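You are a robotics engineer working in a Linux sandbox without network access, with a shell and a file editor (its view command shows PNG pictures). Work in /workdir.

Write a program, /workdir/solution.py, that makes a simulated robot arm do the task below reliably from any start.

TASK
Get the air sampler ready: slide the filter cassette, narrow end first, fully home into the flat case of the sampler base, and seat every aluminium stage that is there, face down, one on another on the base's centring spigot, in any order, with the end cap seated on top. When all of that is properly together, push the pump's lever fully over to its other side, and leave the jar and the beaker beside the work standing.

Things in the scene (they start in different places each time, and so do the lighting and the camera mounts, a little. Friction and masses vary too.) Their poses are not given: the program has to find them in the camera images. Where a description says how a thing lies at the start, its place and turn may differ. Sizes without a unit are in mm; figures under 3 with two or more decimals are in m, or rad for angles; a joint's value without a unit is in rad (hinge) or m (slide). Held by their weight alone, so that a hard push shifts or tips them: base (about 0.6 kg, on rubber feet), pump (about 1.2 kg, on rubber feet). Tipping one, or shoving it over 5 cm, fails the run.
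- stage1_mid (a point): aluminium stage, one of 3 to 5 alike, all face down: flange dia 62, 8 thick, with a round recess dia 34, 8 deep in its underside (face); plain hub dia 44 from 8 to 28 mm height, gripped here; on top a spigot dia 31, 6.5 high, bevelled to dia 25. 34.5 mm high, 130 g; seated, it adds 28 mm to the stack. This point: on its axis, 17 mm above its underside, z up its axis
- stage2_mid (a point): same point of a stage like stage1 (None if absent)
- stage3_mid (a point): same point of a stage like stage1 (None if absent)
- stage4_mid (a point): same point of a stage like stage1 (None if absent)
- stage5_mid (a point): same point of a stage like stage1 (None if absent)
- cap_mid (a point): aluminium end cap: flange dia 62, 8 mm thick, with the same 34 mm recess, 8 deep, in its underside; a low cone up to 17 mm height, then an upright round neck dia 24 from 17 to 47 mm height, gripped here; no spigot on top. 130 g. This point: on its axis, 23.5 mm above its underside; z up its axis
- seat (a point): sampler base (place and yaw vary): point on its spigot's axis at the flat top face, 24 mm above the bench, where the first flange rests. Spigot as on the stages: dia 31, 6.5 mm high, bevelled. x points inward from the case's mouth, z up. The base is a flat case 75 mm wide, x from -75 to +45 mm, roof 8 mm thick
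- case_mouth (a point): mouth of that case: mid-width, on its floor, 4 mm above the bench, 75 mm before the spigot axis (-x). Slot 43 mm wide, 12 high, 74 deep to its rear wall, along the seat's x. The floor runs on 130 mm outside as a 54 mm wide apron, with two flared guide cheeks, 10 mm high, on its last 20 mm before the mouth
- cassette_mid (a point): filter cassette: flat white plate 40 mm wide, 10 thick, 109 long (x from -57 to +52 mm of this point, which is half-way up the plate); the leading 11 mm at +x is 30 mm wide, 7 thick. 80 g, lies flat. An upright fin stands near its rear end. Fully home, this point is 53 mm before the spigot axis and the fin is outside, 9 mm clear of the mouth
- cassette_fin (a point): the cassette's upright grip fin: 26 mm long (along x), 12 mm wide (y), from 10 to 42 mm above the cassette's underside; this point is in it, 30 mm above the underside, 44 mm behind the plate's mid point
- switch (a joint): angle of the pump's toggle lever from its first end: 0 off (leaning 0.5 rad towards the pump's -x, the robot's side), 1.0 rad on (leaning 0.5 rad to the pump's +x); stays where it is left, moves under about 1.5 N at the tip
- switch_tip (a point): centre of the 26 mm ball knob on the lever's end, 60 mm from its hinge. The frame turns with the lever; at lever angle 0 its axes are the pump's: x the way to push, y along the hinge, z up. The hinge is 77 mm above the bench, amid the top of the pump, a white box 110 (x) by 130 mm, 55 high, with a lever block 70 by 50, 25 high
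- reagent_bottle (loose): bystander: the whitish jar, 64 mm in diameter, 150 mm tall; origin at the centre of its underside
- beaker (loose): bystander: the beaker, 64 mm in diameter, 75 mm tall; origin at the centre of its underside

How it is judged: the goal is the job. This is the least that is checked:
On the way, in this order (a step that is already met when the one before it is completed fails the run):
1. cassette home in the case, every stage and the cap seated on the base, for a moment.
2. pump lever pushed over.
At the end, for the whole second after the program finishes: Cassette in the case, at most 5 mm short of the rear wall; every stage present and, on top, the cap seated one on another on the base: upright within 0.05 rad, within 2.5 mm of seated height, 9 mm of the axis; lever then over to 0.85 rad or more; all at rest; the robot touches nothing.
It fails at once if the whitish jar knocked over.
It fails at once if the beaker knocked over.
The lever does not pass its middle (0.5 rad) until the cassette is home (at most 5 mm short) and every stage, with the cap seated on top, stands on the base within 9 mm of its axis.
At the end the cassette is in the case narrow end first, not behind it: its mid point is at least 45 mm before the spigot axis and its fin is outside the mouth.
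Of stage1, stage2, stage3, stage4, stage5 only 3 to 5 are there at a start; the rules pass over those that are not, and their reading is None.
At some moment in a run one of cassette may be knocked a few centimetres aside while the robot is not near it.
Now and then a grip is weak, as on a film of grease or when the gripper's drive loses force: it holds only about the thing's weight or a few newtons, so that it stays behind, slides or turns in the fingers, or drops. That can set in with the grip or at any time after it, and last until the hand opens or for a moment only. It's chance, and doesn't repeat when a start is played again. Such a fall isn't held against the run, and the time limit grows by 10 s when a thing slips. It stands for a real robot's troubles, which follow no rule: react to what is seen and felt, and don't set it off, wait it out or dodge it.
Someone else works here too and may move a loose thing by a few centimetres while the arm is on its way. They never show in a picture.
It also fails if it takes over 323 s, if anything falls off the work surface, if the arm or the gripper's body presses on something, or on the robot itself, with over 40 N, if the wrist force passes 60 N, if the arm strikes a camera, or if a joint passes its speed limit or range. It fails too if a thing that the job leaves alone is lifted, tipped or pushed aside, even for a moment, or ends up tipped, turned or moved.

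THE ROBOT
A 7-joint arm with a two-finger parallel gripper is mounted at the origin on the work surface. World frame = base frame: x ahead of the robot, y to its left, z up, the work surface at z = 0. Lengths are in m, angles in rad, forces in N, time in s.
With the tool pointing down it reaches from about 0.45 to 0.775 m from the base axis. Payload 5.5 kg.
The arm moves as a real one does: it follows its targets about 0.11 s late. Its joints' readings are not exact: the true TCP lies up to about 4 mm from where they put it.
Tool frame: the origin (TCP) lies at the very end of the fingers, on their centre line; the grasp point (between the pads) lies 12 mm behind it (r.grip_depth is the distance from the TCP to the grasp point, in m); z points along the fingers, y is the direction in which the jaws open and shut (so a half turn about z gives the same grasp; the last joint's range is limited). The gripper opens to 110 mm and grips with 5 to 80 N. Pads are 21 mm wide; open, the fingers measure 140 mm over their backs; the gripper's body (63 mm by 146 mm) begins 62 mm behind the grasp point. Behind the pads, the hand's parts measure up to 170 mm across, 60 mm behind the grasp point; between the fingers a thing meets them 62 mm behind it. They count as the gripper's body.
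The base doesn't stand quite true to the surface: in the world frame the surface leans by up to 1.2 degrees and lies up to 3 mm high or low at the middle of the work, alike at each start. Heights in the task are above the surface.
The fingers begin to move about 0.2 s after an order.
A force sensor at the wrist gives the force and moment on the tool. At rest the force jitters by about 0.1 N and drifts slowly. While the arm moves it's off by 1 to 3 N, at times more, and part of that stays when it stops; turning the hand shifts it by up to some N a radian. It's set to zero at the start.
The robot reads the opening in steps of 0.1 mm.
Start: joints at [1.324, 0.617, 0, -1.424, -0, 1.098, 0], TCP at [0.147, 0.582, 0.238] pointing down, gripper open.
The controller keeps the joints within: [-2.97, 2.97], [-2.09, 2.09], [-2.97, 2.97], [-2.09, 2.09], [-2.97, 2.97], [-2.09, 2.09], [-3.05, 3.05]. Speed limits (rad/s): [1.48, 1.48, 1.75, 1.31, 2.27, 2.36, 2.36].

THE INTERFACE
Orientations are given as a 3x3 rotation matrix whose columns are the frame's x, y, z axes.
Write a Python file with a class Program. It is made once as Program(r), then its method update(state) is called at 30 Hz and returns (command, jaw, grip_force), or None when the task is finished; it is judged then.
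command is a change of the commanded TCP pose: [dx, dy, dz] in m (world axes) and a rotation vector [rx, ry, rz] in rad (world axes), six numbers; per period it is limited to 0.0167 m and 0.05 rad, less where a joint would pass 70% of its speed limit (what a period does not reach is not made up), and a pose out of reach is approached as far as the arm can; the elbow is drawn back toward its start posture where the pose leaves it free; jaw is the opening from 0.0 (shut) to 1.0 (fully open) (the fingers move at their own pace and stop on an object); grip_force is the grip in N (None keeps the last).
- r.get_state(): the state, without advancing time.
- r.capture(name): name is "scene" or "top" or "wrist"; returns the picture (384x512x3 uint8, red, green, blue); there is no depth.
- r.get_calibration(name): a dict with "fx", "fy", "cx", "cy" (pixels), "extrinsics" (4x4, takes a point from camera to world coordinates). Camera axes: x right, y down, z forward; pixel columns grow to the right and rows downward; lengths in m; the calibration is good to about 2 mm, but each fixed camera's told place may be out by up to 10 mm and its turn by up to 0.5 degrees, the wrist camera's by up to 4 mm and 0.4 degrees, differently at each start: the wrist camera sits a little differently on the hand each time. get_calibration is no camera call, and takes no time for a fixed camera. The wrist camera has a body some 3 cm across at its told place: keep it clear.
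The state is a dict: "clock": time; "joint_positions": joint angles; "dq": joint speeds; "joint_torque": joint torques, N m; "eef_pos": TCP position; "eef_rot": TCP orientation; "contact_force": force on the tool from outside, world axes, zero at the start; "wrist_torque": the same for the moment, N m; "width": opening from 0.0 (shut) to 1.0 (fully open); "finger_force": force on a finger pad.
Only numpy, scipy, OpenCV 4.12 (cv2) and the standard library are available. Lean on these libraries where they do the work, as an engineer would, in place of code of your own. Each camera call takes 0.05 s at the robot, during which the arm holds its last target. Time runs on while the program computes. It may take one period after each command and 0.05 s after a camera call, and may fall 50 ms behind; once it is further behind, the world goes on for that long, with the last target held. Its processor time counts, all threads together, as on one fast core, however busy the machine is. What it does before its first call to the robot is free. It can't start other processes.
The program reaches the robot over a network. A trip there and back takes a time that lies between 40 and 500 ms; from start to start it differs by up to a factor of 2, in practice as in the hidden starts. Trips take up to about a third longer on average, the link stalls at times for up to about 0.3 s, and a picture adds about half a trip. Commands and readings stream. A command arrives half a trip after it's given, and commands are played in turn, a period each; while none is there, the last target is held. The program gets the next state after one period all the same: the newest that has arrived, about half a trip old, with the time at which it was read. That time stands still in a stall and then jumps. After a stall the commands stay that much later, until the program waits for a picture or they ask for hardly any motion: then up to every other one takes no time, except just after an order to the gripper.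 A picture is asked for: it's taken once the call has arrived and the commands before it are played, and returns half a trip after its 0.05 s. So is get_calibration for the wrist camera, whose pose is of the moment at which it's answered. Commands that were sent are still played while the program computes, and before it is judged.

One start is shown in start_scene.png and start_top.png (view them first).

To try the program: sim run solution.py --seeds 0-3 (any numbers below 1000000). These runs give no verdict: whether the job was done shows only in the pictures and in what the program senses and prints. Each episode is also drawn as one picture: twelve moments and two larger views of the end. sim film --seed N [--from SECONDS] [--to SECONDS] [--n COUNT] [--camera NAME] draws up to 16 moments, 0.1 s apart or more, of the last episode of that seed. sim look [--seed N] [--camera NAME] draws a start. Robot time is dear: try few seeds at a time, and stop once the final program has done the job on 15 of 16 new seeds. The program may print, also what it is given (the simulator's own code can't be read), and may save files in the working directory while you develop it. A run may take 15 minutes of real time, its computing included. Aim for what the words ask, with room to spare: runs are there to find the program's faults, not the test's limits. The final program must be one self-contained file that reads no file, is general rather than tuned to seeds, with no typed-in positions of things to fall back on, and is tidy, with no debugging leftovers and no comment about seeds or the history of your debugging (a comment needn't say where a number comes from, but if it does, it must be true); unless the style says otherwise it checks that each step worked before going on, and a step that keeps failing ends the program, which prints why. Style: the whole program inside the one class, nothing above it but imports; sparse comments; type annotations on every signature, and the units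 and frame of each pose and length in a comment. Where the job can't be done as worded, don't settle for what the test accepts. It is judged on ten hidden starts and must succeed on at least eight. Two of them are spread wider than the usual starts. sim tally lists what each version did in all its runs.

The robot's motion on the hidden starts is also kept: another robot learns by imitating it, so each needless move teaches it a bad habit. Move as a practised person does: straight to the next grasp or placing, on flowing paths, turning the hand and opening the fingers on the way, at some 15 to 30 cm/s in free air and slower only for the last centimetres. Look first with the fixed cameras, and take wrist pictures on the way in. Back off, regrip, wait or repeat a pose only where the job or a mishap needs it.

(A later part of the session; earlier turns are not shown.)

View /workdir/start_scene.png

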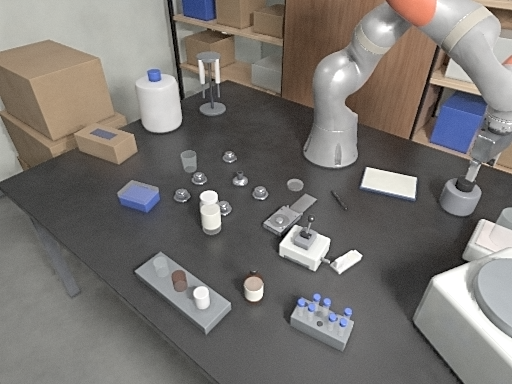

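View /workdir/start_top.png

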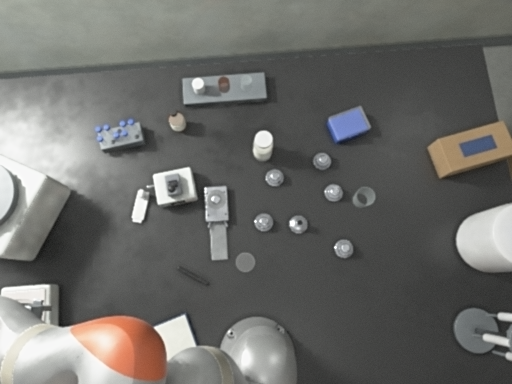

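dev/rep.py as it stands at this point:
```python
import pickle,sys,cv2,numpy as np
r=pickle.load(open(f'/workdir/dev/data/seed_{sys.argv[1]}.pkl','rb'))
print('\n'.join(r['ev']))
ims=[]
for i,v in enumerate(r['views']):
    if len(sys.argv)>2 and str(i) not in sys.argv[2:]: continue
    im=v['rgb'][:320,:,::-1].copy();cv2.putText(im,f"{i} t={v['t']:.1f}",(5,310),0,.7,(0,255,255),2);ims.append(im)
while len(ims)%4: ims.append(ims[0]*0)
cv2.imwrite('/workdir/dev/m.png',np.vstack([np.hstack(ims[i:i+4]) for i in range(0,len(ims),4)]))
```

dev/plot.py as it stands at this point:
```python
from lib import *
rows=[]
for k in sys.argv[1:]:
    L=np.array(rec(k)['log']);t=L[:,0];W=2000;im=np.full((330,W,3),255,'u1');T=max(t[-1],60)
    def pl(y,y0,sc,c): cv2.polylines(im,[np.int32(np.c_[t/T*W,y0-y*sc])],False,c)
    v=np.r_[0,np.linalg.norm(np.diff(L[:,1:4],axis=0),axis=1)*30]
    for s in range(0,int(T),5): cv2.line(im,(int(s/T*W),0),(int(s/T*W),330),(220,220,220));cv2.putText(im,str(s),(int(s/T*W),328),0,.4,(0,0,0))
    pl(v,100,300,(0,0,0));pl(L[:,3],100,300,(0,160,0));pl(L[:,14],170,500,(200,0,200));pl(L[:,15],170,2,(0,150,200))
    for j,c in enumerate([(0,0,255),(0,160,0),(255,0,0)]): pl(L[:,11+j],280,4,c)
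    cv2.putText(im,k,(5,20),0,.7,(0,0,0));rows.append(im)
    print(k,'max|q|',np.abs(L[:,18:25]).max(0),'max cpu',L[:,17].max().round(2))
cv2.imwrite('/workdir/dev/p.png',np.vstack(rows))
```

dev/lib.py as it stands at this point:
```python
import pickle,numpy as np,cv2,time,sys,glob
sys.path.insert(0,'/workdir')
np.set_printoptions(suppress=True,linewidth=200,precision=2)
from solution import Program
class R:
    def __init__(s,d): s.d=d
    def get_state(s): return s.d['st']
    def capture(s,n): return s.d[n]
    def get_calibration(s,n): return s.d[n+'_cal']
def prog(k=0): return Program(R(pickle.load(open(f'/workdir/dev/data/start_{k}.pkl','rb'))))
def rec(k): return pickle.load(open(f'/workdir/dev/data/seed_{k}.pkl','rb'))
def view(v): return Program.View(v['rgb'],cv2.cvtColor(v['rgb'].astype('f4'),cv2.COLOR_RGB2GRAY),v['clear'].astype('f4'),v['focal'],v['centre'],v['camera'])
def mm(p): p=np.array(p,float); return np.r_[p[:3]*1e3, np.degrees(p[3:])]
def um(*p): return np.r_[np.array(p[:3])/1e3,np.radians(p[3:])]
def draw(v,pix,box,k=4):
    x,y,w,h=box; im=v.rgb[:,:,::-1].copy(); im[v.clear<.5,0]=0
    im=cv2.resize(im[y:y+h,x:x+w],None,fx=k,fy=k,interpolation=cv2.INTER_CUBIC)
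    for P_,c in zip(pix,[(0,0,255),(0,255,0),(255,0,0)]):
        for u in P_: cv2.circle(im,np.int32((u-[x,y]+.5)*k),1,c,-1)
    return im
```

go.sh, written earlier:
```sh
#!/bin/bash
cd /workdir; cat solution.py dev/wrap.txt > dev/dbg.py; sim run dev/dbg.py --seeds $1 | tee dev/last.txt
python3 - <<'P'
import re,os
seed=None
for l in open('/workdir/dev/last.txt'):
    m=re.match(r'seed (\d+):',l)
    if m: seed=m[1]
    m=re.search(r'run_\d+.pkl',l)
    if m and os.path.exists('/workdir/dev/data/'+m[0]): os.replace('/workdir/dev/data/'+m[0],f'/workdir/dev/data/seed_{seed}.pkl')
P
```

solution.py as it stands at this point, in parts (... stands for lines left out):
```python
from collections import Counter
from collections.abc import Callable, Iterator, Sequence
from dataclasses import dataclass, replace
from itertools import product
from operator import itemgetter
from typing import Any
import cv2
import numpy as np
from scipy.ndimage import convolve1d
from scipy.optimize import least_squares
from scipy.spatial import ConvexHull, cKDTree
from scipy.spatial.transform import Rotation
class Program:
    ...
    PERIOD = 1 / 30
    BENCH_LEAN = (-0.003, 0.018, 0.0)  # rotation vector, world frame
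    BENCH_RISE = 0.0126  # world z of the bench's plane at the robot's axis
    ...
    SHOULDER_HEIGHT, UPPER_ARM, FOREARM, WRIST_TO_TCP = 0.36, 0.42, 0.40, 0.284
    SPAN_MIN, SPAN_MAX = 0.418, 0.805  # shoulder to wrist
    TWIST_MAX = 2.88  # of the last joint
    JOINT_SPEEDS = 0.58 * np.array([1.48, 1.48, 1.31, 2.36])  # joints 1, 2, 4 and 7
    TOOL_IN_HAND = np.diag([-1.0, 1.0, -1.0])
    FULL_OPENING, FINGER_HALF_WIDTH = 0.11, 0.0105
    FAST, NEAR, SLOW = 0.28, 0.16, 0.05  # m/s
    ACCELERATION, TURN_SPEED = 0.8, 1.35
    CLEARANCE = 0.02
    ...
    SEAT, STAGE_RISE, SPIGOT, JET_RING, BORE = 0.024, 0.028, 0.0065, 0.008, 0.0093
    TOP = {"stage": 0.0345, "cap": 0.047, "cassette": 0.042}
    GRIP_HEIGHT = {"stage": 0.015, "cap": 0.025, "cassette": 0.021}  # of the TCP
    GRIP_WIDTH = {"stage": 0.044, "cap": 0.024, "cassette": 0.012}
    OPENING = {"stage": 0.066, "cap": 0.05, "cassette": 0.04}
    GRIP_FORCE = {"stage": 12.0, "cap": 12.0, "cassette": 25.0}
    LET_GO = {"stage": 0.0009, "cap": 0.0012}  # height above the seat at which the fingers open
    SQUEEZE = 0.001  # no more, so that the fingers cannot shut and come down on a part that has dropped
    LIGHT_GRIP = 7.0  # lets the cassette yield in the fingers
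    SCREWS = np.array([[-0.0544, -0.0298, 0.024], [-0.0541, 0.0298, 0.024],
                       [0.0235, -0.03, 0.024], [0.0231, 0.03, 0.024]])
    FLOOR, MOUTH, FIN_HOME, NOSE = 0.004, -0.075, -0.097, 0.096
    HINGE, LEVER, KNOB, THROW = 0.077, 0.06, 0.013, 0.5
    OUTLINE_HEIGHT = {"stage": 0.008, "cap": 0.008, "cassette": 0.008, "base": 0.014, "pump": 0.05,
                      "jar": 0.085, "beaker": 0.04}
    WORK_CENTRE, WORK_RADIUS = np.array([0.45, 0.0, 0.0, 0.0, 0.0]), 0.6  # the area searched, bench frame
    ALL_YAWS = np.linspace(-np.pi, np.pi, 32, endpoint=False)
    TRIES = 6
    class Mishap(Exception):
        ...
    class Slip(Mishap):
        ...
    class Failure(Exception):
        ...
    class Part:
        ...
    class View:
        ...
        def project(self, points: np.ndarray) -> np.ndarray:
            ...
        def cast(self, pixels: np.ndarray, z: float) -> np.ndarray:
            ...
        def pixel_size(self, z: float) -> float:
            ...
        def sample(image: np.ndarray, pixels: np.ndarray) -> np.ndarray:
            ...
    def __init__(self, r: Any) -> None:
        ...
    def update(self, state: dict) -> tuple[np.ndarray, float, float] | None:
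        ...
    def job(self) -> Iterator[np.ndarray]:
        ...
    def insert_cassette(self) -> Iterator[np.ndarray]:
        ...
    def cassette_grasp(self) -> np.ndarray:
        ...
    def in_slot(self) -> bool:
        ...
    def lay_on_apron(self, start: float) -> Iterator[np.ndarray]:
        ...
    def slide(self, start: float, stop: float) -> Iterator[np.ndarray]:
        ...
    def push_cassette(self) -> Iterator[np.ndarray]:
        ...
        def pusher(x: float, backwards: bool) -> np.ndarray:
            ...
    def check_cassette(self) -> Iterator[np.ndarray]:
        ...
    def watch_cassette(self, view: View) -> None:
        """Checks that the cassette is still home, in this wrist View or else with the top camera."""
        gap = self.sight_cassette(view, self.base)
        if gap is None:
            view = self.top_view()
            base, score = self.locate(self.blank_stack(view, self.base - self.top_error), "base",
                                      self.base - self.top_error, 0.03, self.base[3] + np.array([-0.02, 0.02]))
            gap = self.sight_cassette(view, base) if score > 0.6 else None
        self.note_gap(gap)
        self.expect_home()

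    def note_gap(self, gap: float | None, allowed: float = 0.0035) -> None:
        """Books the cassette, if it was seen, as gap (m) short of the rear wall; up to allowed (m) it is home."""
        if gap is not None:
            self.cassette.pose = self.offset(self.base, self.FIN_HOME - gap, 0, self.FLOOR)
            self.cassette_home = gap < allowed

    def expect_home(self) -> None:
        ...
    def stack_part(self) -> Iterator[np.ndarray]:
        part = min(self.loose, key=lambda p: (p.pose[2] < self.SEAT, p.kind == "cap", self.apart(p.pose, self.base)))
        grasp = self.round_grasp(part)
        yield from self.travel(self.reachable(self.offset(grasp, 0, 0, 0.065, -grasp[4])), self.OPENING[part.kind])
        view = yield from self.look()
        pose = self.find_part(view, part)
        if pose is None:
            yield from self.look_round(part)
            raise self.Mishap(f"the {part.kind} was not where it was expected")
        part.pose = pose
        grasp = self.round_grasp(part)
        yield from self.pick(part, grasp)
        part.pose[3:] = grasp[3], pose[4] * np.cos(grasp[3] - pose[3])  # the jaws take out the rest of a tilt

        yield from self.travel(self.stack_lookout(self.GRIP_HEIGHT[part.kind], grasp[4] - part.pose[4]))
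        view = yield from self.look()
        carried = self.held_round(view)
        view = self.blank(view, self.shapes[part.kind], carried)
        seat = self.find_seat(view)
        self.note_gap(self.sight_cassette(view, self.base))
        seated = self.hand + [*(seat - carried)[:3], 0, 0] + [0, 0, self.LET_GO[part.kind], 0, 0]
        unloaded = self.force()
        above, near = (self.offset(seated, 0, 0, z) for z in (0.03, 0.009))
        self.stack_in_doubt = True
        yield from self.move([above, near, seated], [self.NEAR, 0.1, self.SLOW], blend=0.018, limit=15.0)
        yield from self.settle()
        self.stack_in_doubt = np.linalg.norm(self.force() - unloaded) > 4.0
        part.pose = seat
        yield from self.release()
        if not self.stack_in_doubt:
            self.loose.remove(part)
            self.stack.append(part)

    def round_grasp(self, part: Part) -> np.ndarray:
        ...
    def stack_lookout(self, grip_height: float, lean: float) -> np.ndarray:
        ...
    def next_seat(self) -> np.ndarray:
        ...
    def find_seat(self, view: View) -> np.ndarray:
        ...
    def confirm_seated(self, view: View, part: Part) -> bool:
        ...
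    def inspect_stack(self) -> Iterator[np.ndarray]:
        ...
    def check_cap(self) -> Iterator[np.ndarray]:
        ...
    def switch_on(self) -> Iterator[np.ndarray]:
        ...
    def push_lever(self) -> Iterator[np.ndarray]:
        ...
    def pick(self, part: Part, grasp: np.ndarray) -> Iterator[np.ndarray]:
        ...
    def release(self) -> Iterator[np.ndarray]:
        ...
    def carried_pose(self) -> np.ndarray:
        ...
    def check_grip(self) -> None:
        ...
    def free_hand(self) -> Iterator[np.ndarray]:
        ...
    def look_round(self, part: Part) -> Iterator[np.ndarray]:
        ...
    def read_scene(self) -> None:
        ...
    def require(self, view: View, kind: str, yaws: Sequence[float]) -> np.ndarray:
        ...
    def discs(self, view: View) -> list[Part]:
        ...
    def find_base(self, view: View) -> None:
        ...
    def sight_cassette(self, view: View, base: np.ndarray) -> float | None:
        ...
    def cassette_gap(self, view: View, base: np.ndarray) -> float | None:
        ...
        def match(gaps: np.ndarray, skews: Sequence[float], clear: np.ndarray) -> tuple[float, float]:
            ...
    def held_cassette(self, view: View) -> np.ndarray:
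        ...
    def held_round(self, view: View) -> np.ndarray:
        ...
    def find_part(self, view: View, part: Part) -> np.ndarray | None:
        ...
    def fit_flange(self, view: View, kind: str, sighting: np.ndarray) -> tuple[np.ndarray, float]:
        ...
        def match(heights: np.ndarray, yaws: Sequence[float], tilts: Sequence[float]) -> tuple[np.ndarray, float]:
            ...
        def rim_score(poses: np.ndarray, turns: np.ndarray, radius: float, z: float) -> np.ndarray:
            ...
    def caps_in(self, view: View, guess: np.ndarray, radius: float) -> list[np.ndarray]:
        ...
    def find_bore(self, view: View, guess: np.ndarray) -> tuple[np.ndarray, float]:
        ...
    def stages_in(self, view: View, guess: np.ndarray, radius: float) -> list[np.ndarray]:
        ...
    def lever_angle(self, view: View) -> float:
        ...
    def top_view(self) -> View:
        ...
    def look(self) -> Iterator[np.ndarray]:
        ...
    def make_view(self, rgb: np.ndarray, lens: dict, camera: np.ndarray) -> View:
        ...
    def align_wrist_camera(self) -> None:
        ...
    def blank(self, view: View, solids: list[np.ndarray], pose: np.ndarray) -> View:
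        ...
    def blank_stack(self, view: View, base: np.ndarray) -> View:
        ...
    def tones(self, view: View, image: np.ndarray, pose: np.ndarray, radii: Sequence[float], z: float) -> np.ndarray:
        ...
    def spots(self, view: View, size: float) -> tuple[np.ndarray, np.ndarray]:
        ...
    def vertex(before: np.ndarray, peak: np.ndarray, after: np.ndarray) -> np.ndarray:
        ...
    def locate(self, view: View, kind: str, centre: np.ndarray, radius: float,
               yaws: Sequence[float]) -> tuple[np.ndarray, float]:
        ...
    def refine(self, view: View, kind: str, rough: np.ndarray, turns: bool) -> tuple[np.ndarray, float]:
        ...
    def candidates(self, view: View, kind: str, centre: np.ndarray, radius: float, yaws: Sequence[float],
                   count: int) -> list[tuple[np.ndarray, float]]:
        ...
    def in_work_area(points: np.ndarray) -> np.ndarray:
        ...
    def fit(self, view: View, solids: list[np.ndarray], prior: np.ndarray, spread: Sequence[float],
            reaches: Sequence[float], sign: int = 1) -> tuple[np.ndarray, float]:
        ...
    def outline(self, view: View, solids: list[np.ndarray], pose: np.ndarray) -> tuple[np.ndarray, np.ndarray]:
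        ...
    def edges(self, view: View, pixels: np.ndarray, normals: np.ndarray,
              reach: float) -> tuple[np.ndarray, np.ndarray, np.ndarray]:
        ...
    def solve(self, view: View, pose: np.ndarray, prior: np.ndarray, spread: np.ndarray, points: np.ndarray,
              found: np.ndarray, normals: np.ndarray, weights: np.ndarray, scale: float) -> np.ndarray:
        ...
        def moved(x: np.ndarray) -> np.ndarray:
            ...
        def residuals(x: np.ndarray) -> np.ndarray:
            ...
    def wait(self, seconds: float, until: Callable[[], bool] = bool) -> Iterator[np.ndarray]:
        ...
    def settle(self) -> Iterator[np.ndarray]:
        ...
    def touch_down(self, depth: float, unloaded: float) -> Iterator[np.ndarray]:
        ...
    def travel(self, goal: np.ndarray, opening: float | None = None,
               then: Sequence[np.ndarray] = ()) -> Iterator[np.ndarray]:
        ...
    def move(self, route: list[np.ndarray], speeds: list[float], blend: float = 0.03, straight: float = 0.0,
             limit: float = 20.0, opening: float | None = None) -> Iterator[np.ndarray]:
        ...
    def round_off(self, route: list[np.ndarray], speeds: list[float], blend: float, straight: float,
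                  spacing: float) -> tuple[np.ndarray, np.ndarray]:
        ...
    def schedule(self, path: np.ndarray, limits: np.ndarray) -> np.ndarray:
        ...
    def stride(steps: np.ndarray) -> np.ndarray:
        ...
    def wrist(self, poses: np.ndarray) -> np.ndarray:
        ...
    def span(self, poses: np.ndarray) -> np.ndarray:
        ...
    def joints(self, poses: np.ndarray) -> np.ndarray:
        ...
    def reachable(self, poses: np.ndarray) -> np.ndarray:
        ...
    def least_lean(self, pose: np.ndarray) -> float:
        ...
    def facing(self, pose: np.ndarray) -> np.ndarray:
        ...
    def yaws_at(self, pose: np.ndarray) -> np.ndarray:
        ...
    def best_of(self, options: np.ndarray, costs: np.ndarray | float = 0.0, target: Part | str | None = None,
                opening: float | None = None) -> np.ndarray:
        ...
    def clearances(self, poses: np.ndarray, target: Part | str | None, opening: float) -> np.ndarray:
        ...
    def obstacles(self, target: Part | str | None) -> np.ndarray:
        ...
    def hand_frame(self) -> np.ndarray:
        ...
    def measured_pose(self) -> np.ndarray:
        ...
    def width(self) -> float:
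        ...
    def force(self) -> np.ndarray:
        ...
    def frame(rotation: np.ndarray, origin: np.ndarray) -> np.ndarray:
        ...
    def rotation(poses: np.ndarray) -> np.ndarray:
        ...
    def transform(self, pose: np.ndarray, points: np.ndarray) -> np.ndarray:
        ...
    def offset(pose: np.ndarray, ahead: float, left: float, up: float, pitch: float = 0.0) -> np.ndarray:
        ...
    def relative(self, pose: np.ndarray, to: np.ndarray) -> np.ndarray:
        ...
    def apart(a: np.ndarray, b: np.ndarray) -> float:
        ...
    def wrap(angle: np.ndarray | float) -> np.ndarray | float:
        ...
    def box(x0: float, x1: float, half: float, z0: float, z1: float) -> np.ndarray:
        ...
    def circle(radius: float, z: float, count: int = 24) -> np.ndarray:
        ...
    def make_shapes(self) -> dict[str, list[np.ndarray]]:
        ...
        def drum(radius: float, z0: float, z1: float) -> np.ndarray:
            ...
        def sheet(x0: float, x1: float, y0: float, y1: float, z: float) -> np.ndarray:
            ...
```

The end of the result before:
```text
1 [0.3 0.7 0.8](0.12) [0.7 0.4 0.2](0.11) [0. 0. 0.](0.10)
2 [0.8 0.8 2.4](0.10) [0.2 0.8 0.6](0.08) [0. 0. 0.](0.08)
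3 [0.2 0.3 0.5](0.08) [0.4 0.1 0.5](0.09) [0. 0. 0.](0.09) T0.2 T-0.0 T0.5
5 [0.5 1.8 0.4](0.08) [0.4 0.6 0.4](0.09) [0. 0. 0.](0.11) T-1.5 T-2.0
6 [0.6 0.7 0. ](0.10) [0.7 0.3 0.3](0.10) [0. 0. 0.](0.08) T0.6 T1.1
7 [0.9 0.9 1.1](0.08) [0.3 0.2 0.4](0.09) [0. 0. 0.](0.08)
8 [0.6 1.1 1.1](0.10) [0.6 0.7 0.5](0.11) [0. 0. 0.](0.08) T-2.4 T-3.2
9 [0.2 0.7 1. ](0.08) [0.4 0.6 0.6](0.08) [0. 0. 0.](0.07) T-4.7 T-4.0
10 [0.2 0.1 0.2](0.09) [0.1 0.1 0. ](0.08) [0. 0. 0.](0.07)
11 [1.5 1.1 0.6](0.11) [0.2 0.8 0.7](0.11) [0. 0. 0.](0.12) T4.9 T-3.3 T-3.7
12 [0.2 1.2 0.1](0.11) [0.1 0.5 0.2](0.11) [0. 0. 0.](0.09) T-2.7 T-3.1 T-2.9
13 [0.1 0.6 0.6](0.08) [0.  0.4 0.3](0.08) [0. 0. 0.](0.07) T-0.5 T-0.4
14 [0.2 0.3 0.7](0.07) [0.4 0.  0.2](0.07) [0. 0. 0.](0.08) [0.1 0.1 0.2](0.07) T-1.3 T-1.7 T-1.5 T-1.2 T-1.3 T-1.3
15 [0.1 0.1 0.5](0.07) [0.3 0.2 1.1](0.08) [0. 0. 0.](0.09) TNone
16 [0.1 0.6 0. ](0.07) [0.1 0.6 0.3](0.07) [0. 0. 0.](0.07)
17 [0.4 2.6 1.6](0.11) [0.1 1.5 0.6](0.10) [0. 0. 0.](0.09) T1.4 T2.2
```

```bash
cd /workdir/dev; for k in 15 16 17; do python3 rep.py $k | grep -e gap -e top -e lever -e 'release.*F' -e heldcas| cut -c1-100 | sed 's/release.*F/F/' | tr '\n' '|'; echo; done; python3 plot.py 15 16 17; ls -t ../pics | head -5
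```

View /workdir/dev/p.png

```text
0.1 top 0|6.3   heldcas d [ 0.3  0.2  0.  -0.1 -0.5]|10.2   F [-1.5 -1.3  3.5]|12.0   gap 0.7|16.6   gap -1.3|17.8   F [ 0.  -0.1 -1.5]|24.5   gap -1.2|25.7   F [-0.   0.  -1.4]|32.8   gap 50.0|34.0   F [-0.2 -0.  -1.4]|46.3   gap -0.5|47.5   F [ 0.  -0.2 -1.2]|48.7 top 13|50.9   lever 0.01 [560.8 363.6   0.2 -17.1   0. ] d [-1.   0.3  0.6 -0.6  0. ]|50.9 top 15|50.9   gap None|53.9   lever 0.99 [561.1 363.6   0.6 -16.9   0. ] d [ 0.3 -0.1  0.4  0.2  0. ]|53.9   gap 1.3|
0.1 top 0|7.9   heldcas d [ 0.1  0.1 -0.8 -0.2 -0.2]|11.3   F [-0.1  0.3 -1. ]|12.7   gap -0.3|17.2   gap -1.0|18.4   F [-0.3  0.2 -1.2]|23.9   gap -1.0|25.1   F [-0.4 -0.1 -1.4]|31.0   gap -0.8|32.2   F [ 0.  -0.3 -1.3]|39.2   gap -1.0|40.5   F [-0.1 -0.2 -1.5]|47.9   gap -1.2|49.1   F [-0.   1.1 -1. ]|50.4   gap -0.5|53.1   lever 0.02 [616.4 241.5   0.7  27.5   0. ] d [-1.7 -0.4  0.8 -0.2  0. ]|53.1 top 16|56.0   lever 0.98 [616.7 241.5   1.2  27.4   0. ] d [ 0.3 -0.   0.5 -0.1  0. ]|56.0 top 18|
0.1 top 0|5.8   heldcas d [ 0.1  0.  -0.6 -0.1 -0.9]|9.6   F [ 0.2  1.  -0.3]|11.0   gap -0.0|16.3   gap -0.7|17.5   F [-0.3  0.  -1.7]|22.5   gap -0.3|23.7   F [ 0.1 -0.  -1.6]|29.3   gap 2.0|30.6   F [ 0.1  0.1 -1.1]|36.2   gap 2.5|37.3   F [ 0.3  0.1 -1.1]|43.6   gap 2.8|44.7   F [ 0.1  0.2 -1.3]|51.3   gap 2.8|52.4   F [ 0.2  0.2 -0.9]|53.6   gap 1.8|55.4   lever 0.02 [650.  239.3   1.6   6.4   0. ] d [ 0.9  0.6  2.1 -1.   0. ]|55.4 top 18|55.4   gap 1.4|58.5   lever 1.0 [650.2 239.5   1.8   6.6   0. ] d [0.2 0.2 0.1 0.1 0. ]|58.5 top 20|58.5   gap 1.3|
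15 max|q| [1.32 1.15 0.46 1.97 0.44 1.26 1.44] max cpu 0.94
16 max|q| [1.32 1.03 0.55 2.03 0.56 1.15 2.49] max cpu 1.17
17 max|q| [1.32 1.16 0.29 2.01 0.3  1.13 2.52] max cpu 0.91
film_93_17.png
film_93_16.png
film_93_15.png
film_93_14.png
film_89_11.png
```

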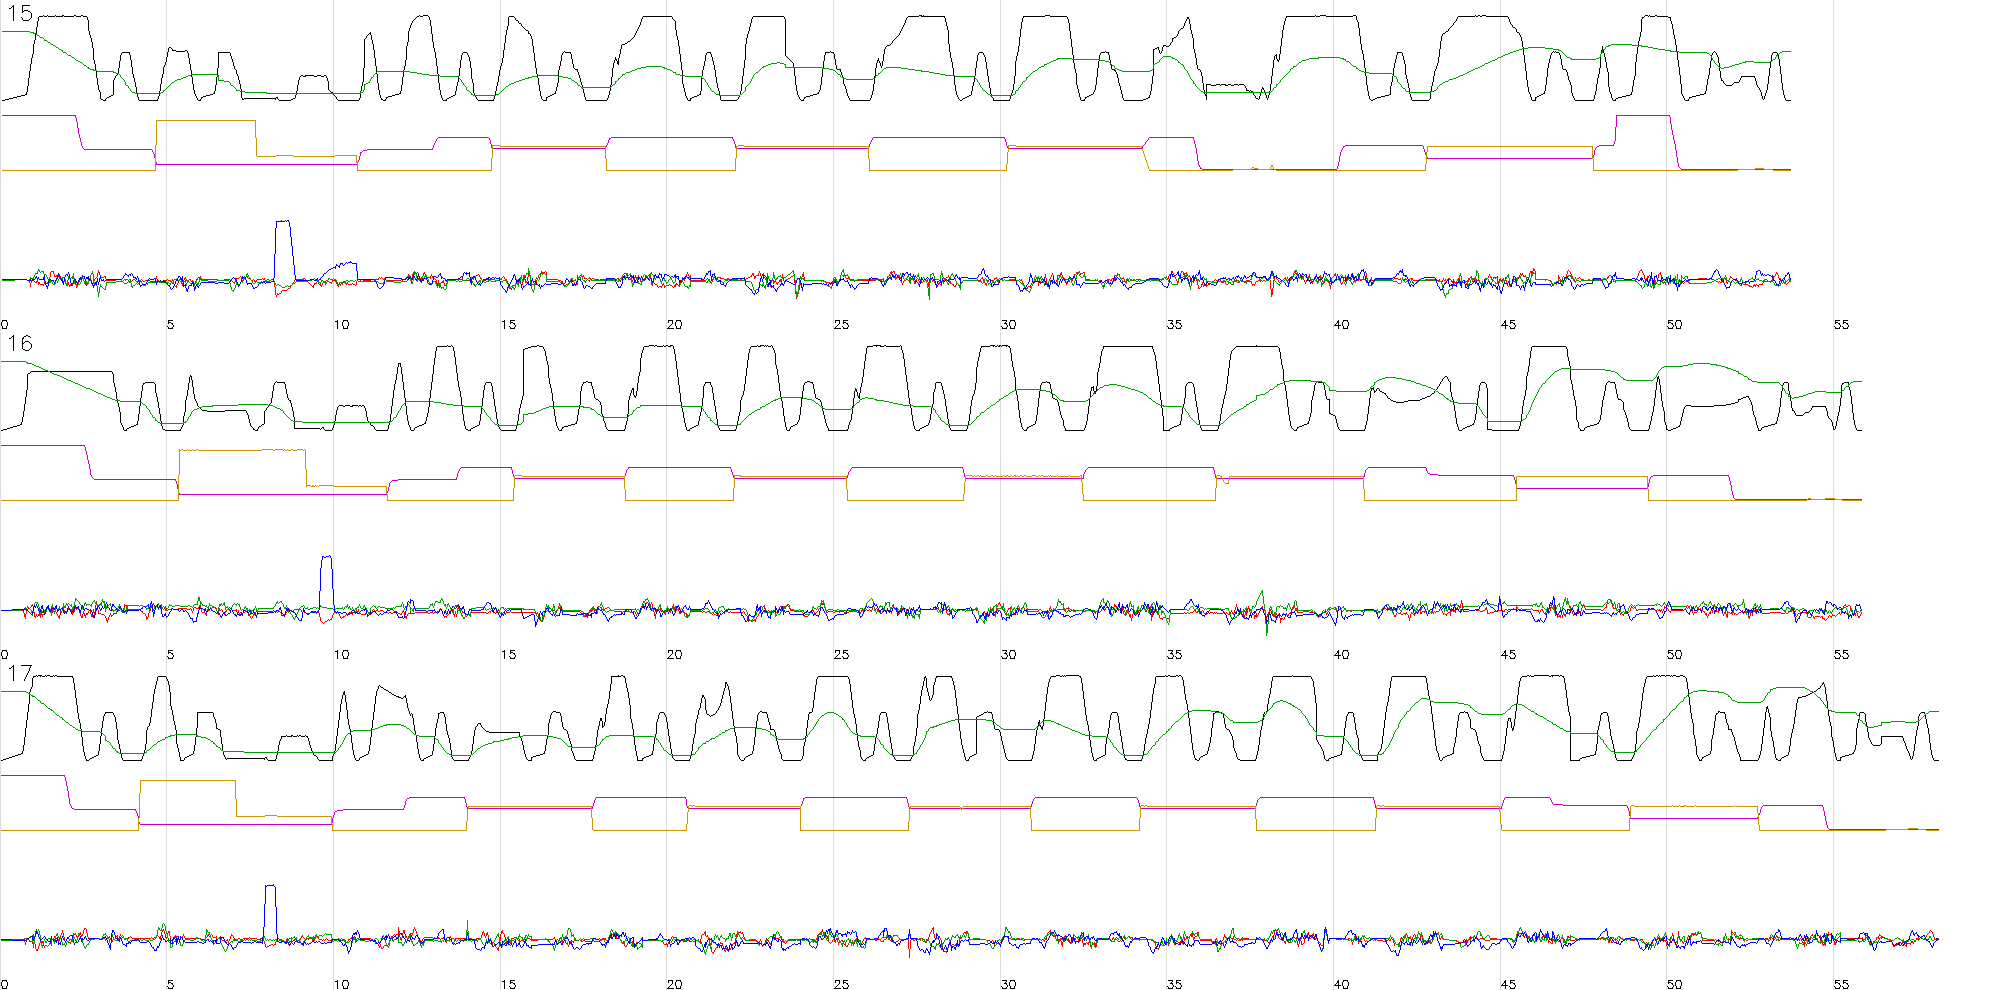

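```bash
cd /workdir && sed -i 's/self.note_gap(self.sight_cassette(view, self.base))/self.note_gap(self.sight_cassette(view, self.base), 0.0018)/; s/allowed: float = 0.0035) -> None:/allowed: float) -> None:/; s/        self.note_gap(gap)$/        self.note_gap(gap, 0.0035)/' solution.py && grep -n note_gap solution.py; dev/go.sh 18-23 | grep -v -e drawn -e run_ -e printed; cd dev; python3 plot.py 18 19 20 21 22 23
```

View /workdir/dev/p.png

```text
285:        self.note_gap(0.085 if gap is None else gap, 0.0025)
296:        self.note_gap(gap, 0.0035)
299:    def note_gap(self, gap: float | None, allowed: float) -> None:
329:        self.note_gap(self.sight_cassette(view, self.base), 0.0018)
seed 18: ran (80.82 s, 1.16 s of it while the program computed)
  peaks (forces smoothed over 0.04 s; joint_speed as a share of its limit): {'wrist_N': 6.02, 'joint_speed': 0.68}; upsets: ['cassette was moved 35 mm at 3.1 s', 'cassette knocked at 27.4 s']
    insert_cassette: cannot make out the cassette in the fingers
    Done: cassette home, 5 stages and the cap seated, pump on
seed 19: ran (64.0 s, 0.72 s of it while the program computed)
  peaks (forces smoothed over 0.04 s; joint_speed as a share of its limit): {'wrist_N': 12.67, 'joint_speed': 0.58}; upsets: ['cassette knocked at 11.7 s']
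    Done: cassette home, 5 stages and the cap seated, pump on
seed 20: ran (56.27 s, 0.82 s of it while the program computed)
  peaks (forces smoothed over 0.04 s; joint_speed as a share of its limit): {'wrist_N': 13.65, 'joint_speed': 0.58}; upsets: ['cassette was moved 26 mm at 2.5 s']
    Done: cassette home, 4 stages and the cap seated, pump on
seed 21: ran (56.13 s, 0.59 s of it while the program computed)
  peaks (forces smoothed over 0.04 s; joint_speed as a share of its limit): {'wrist_N': 14.9, 'joint_speed': 0.58}; upsets: ['cassette knocked at 35.1 s']
    Done: cassette home, 4 stages and the cap seated, pump on
seed 22: ran (50.73 s, 0.57 s of it while the program computed)
  peaks (forces smoothed over 0.04 s; joint_speed as a share of its limit): {'wrist_N': 13.91, 'joint_speed': 0.58}
    Done: cassette home, 3 stages and the cap seated, pump on
seed 23: ran (52.13 s, 0.52 s of it while the program computed)
  peaks (forces smoothed over 0.04 s; joint_speed as a share of its limit): {'wrist_N': 27.75, 'joint_speed': 0.55}; upsets: ['cassette was moved 27 mm at 2.3 s', 'cassette knocked at 35.3 s']
    Done: cassette home, 3 stages and the cap seated, pump on
6 run
18 max|q| [1.32 1.15 0.59 2.05 0.66 1.26 2.72] max cpu 1.45
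19 max|q| [1.32 1.1  0.3  2.07 0.31 1.17 1.89] max cpu 1.29
20 max|q| [1.32 1.09 0.44 1.97 0.44 1.3  2.52] max cpu 1.2
21 max|q| [1.32 1.15 0.44 2.06 0.43 1.1  2.37] max cpu 1.42
22 max|q| [1.32 1.08 0.38 2.   0.37 1.2  2.28] max cpu 1.17
23 max|q| [1.32 0.93 0.29 2.06 0.33 1.1  2.37] max cpu 1.22
```

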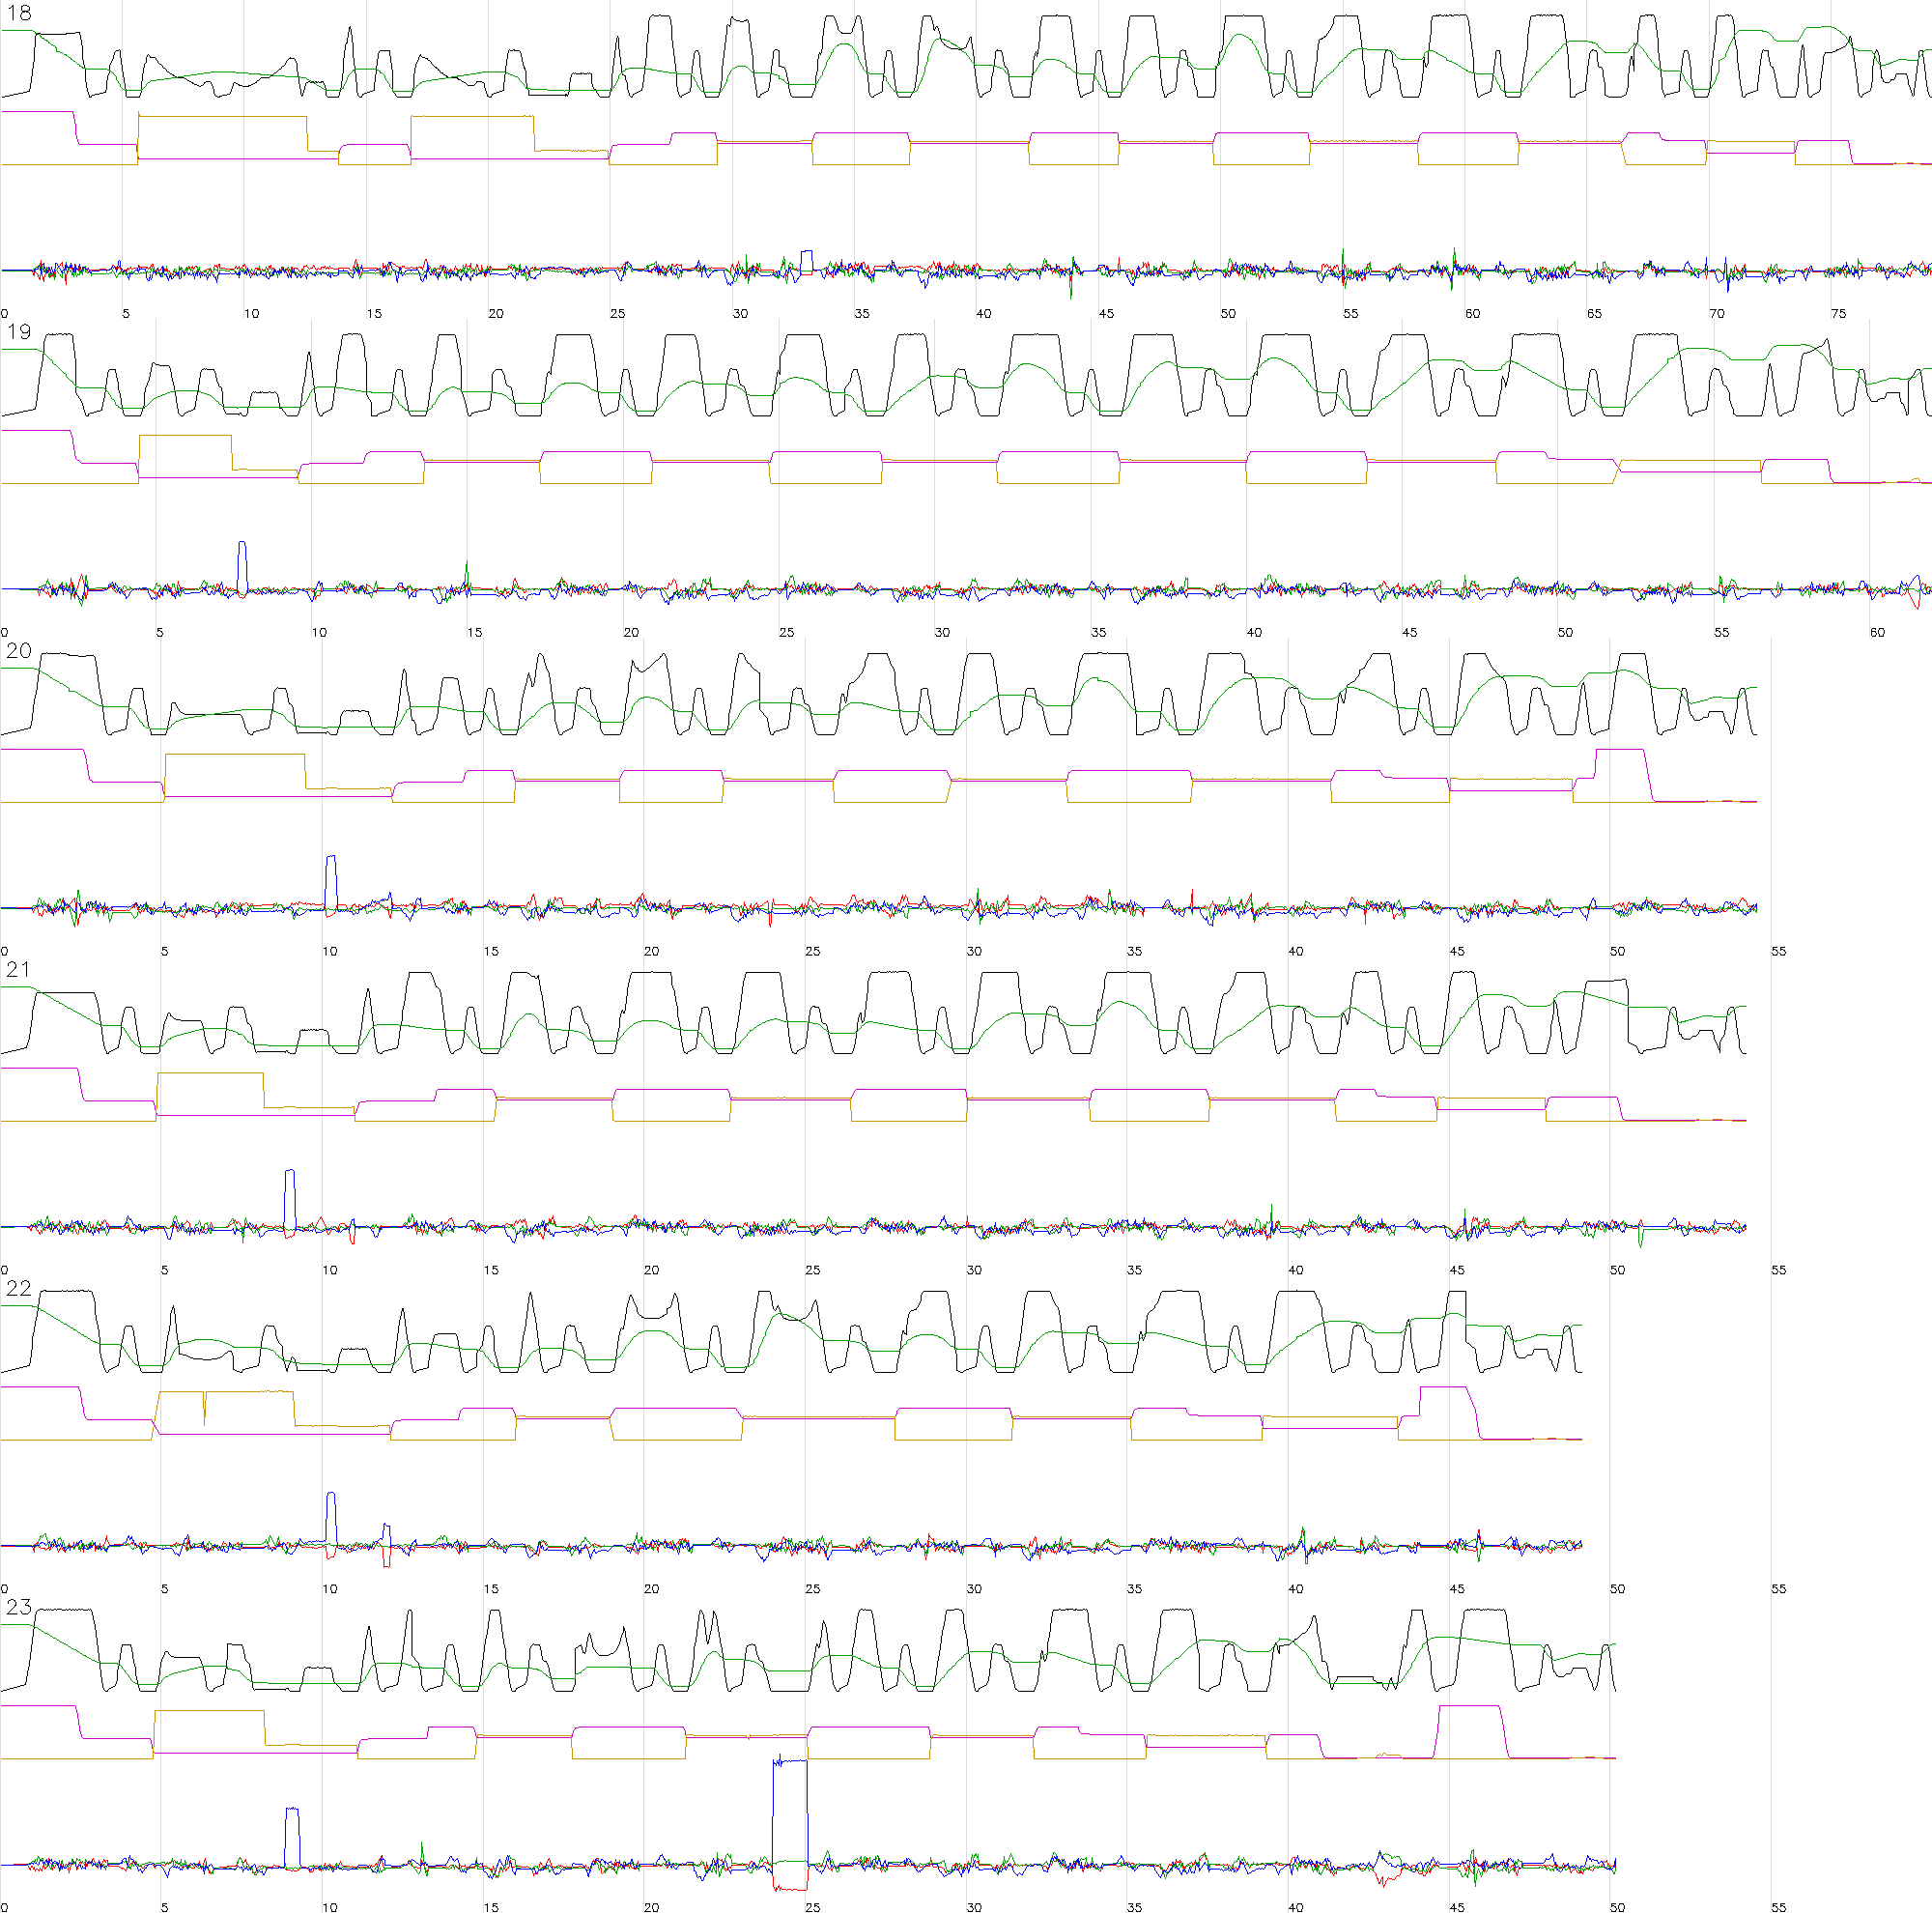

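```bash
cd /workdir/dev; python3 rep.py 23 | cut -c1-130 | sed -n '24,50p'; python3 rep.py 22 | grep -A8 heldcas;  python3 rep.py 18 1 2 3 4 | cut -c1-130| head -34; cat > t12.py <<'P'
from lib import *
P=prog();V=rec(18)['views']
for i in (2,4):
    v=view(V[i]);e=V[i]['hand']-[0,0,.021,0,0]
    print(P.fit(v,P.shapes['cassette'],e,(0.002, 0.002, 0.001, 0.02, 0.03), (9, 4, 2)),e)
P
python3 t12.py
```

View /workdir/dev/m.png

```text
16.2   locate base [530.7   7.4  -0.7  -9.4   0. ] 0.95
16.2   base [532.    7.1   0.4  -9.2   0. ] d [-0.1  0.4 -0.6  0.1  0. ]
17.4   release [532.    7.2  40.7  -9.4   0. ] F [-0.6 -1.3 -1.5]
20.2 look 6 [ 537.  -165.3   79.9   80.6    0. ] lag [-0.  0. -0.]
20.2   part stage (array([ 538.3, -164.7,    1.1,    0. ,    0. ]), 'd', array([1.3, 0.6, 1.2]))
21.4   picked [ 538.3 -164.7   16.1   80.6    0. ] 43.5
23.0 look 7 [520.6 -62.  107.4  80.6   0. ] lag [-0.1  0.  -0. ]
23.0   held stage d [ 0.2  0.1 -0.5] inhand [  0.2   0.1 -15.5]
23.0   seated True [0.1 0.2] axis [0.1 0.2] [array([ 0.1,  0.2, -0. ])]
23.0   gap -0.3
24.8   release [532.2   7.   68.8  80.6   0. ] F [-6.6  0.9 27. ]
26.3 look 8 [520.7 -61.8 122.4  80.6   0. ] lag [ 0.  0. -0.]
26.3   locate base [531.3   6.8  -1.1  -9.4   0. ] 0.88
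26.3   base [532.5   6.9   1.7  -9.    0. ] d [ 0.5 -0.2  1.3  0.1  0. ]
26.3   seated True [ 0.3 -0.9] axis [ 0.4 -0.8] [array([ 0.3, -0.9,  0.1])]
27.8 look 9 [ 440.5 -256.    79.9  110.6    0. ] lag [-0.  0.  0.]
27.8   part stage (array([ 441.7, -256.4,    1.3,    0. ,    0. ]), 'd', array([ 1.2, -0.5,  1.5]))
29.0   picked [ 441.7 -256.4   16.3  110.6    0. ] 43.5
30.6 look 10 [521.  -62.8 135.4  80.6   0. ] lag [-0.  -0.1 -0.1]
30.6   held stage d [ 0.2  0.1 -0.5] inhand [  0.2   0.1 -15.5]
30.6   seated True [0.3 0.4] axis [ 0.7 -0.4] [array([0.3, 0.4, 0.5])]
30.6   gap -0.3
31.8   release [532.8   6.4  96.8  80.6   0. ] F [-0.1 -0.2 -2. ]
34.5 look 11 [ 344.2 -333.7   90.    80.6    0. ] lag [0. 0. 0.]
34.5   part cap (array([ 345.6, -333.1,    1.4,    0. ,    0. ]), 'd', array([1.4, 0.6, 1.4]))
35.7   picked [ 345.6 -333.1   26.4   80.6    0. ] 23.6
37.8 look 12 [521.3 -62.4 173.4  80.6   0. ] lag [-0.1 -0.1 -0.1]
7.9   heldcas d [-3.9  0.4 -2.   0.2  5.4]
7.9   locate base [689.1  38.    1.4   3.    0. ] 0.81
7.9   base [688.8  38.2   2.    3.2   0. ] d [3.4 1.5 2.2 0.  0. ]
10.5   touch dz -3.63 [0.1 0.2 2.6]
11.8   release [592.4  32.4  26.7   2.9   0. ] F [ 0.8 -0.   1.4]
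13.2 look 3 [601.7  33.4  97.    3.2   0. ] lag [ 0. -0. -0.]
13.2   locate base [688.8  38.6  -1.    3.5   0. ] 0.89
13.2   base [689.7  38.7   1.5   3.5   0. ] d [ 0.8  0.4 -0.6  0.3  0. ]
13.2   gap 0.3
0.1 top 0
0.1   locate base [568.3 111.9  -0.3  -9.8   0. ] 0.86
0.1   locate pump [628.4 309.6  -0.6  -8.7   0. ] 0.89
0.1   locate cassette [ 512.4  346.3   -0.1 -150.2    0. ] 0.97
0.1   locate jar [ 596.  -129.4    0.   -20.1    0. ] 0.93
4.2 look 1 [512.4 346.3  95.9 199.1   0. ] lag [-0.  0. -0.]
4.2   locate cassette [ 542.3  354.4    0.6 -150.9    0. ] 0.92
5.8   picked [542.3 354.4  21.6 198.2  20.1] 11.9
9.3 look 2 [460.8 203.5  84.7  -9.8  20.1] lag [-0.2 -0.1  0.2]
9.3   MISHAP [460.8 203.5  84.7  -9.8  20.1] [ 0.6  0.1 -0.9] 11.9
13.4   release [542.3 354.4  22.6 198.2  20.1] F [ 0.9 -0.3 -1.3]
15.2 look 3 [492.4 338.1  96.6 198.2  20.1] lag [-0.2 -0.   0.2]
15.2   locate cassette [ 546.1  355.7   -1.4 -161.9    0. ] 0.8
16.9   picked [546.1 355.7  19.6 198.1  21.8] 11.9
20.5 look 4 [464.6 202.9  84.7  -9.8  21.8] lag [-0.2 -0.1  0.2]
20.5   heldcas d [ 2.5 -0.2  0.8 -0.  -1. ]
20.5   locate base [567.2 101.6   0.1 -10.1   0. ] 0.77
20.5   base [567.5 102.    1.9 -10.3   0. ] d [-0.8 -9.9  2.2 -0.5  0. ]
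23.3   touch dz -6.47 [ 0.3 -0.4  0.6]
24.6   release [469.9 120.   20.6 -10.3  21.8] F [ 0.7  0.3 -0.7]
26.2 look 5 [481.6 117.6  96.9 -10.3   0. ] lag [-0.2 -0.1  0.2]
26.2   locate base [567.6 102.4  -0.8 -10.    0. ] 0.86
26.2   base [568.2 102.1   1.5 -10.    0. ] d [ 0.7  0.2 -0.4  0.3  0. ]
26.2   gap -0.2
28.2 look 6 [ 489.4 -206.7   79.9  -10.3    0. ] lag [-0.2 -0.   0.2]
28.2   part stage (array([ 488.6, -208. ,    0.9,    0. ,    0. ]), 'd', array([-0.7, -1.4,  1. ]))
29.5   picked [ 488.6 -208.    15.9  -10.3    0. ] 43.5
31.4 look 7 [538.2  38.9  80.5  64.7   0. ] lag [-0.3 -0.1  0.1]
31.4   held stage d [0.2 0.2 0.2] inhand [  0.2   0.2 -14.8]
31.4   locate base [566.9 103.6  -0.1  -9.9   0. ] 0.83
31.4   base [567.8 103.3   0.3  -9.8   0. ] d [-0.3  1.1 -1.1  0.2  0. ]
31.4   gap -0.7
32.8   release [567.9 103.   40.1  64.7   0. ] F [ 0.2  0.3 -1.3]
36.1 look 8 [ 606.  -233.8   79.9  -55.3    0. ] lag [-0.2 -0.1  0.2]
(array([ 0.46,  0.2 ,  0.07, -0.18,  0.29]), 0.5376636403896821) [ 0.46  0.2   0.06 -0.17  0.35]
(array([ 0.47,  0.2 ,  0.07, -0.17,  0.26]), 0.5327086010262598) [ 0.46  0.2   0.06 -0.17  0.38]
```

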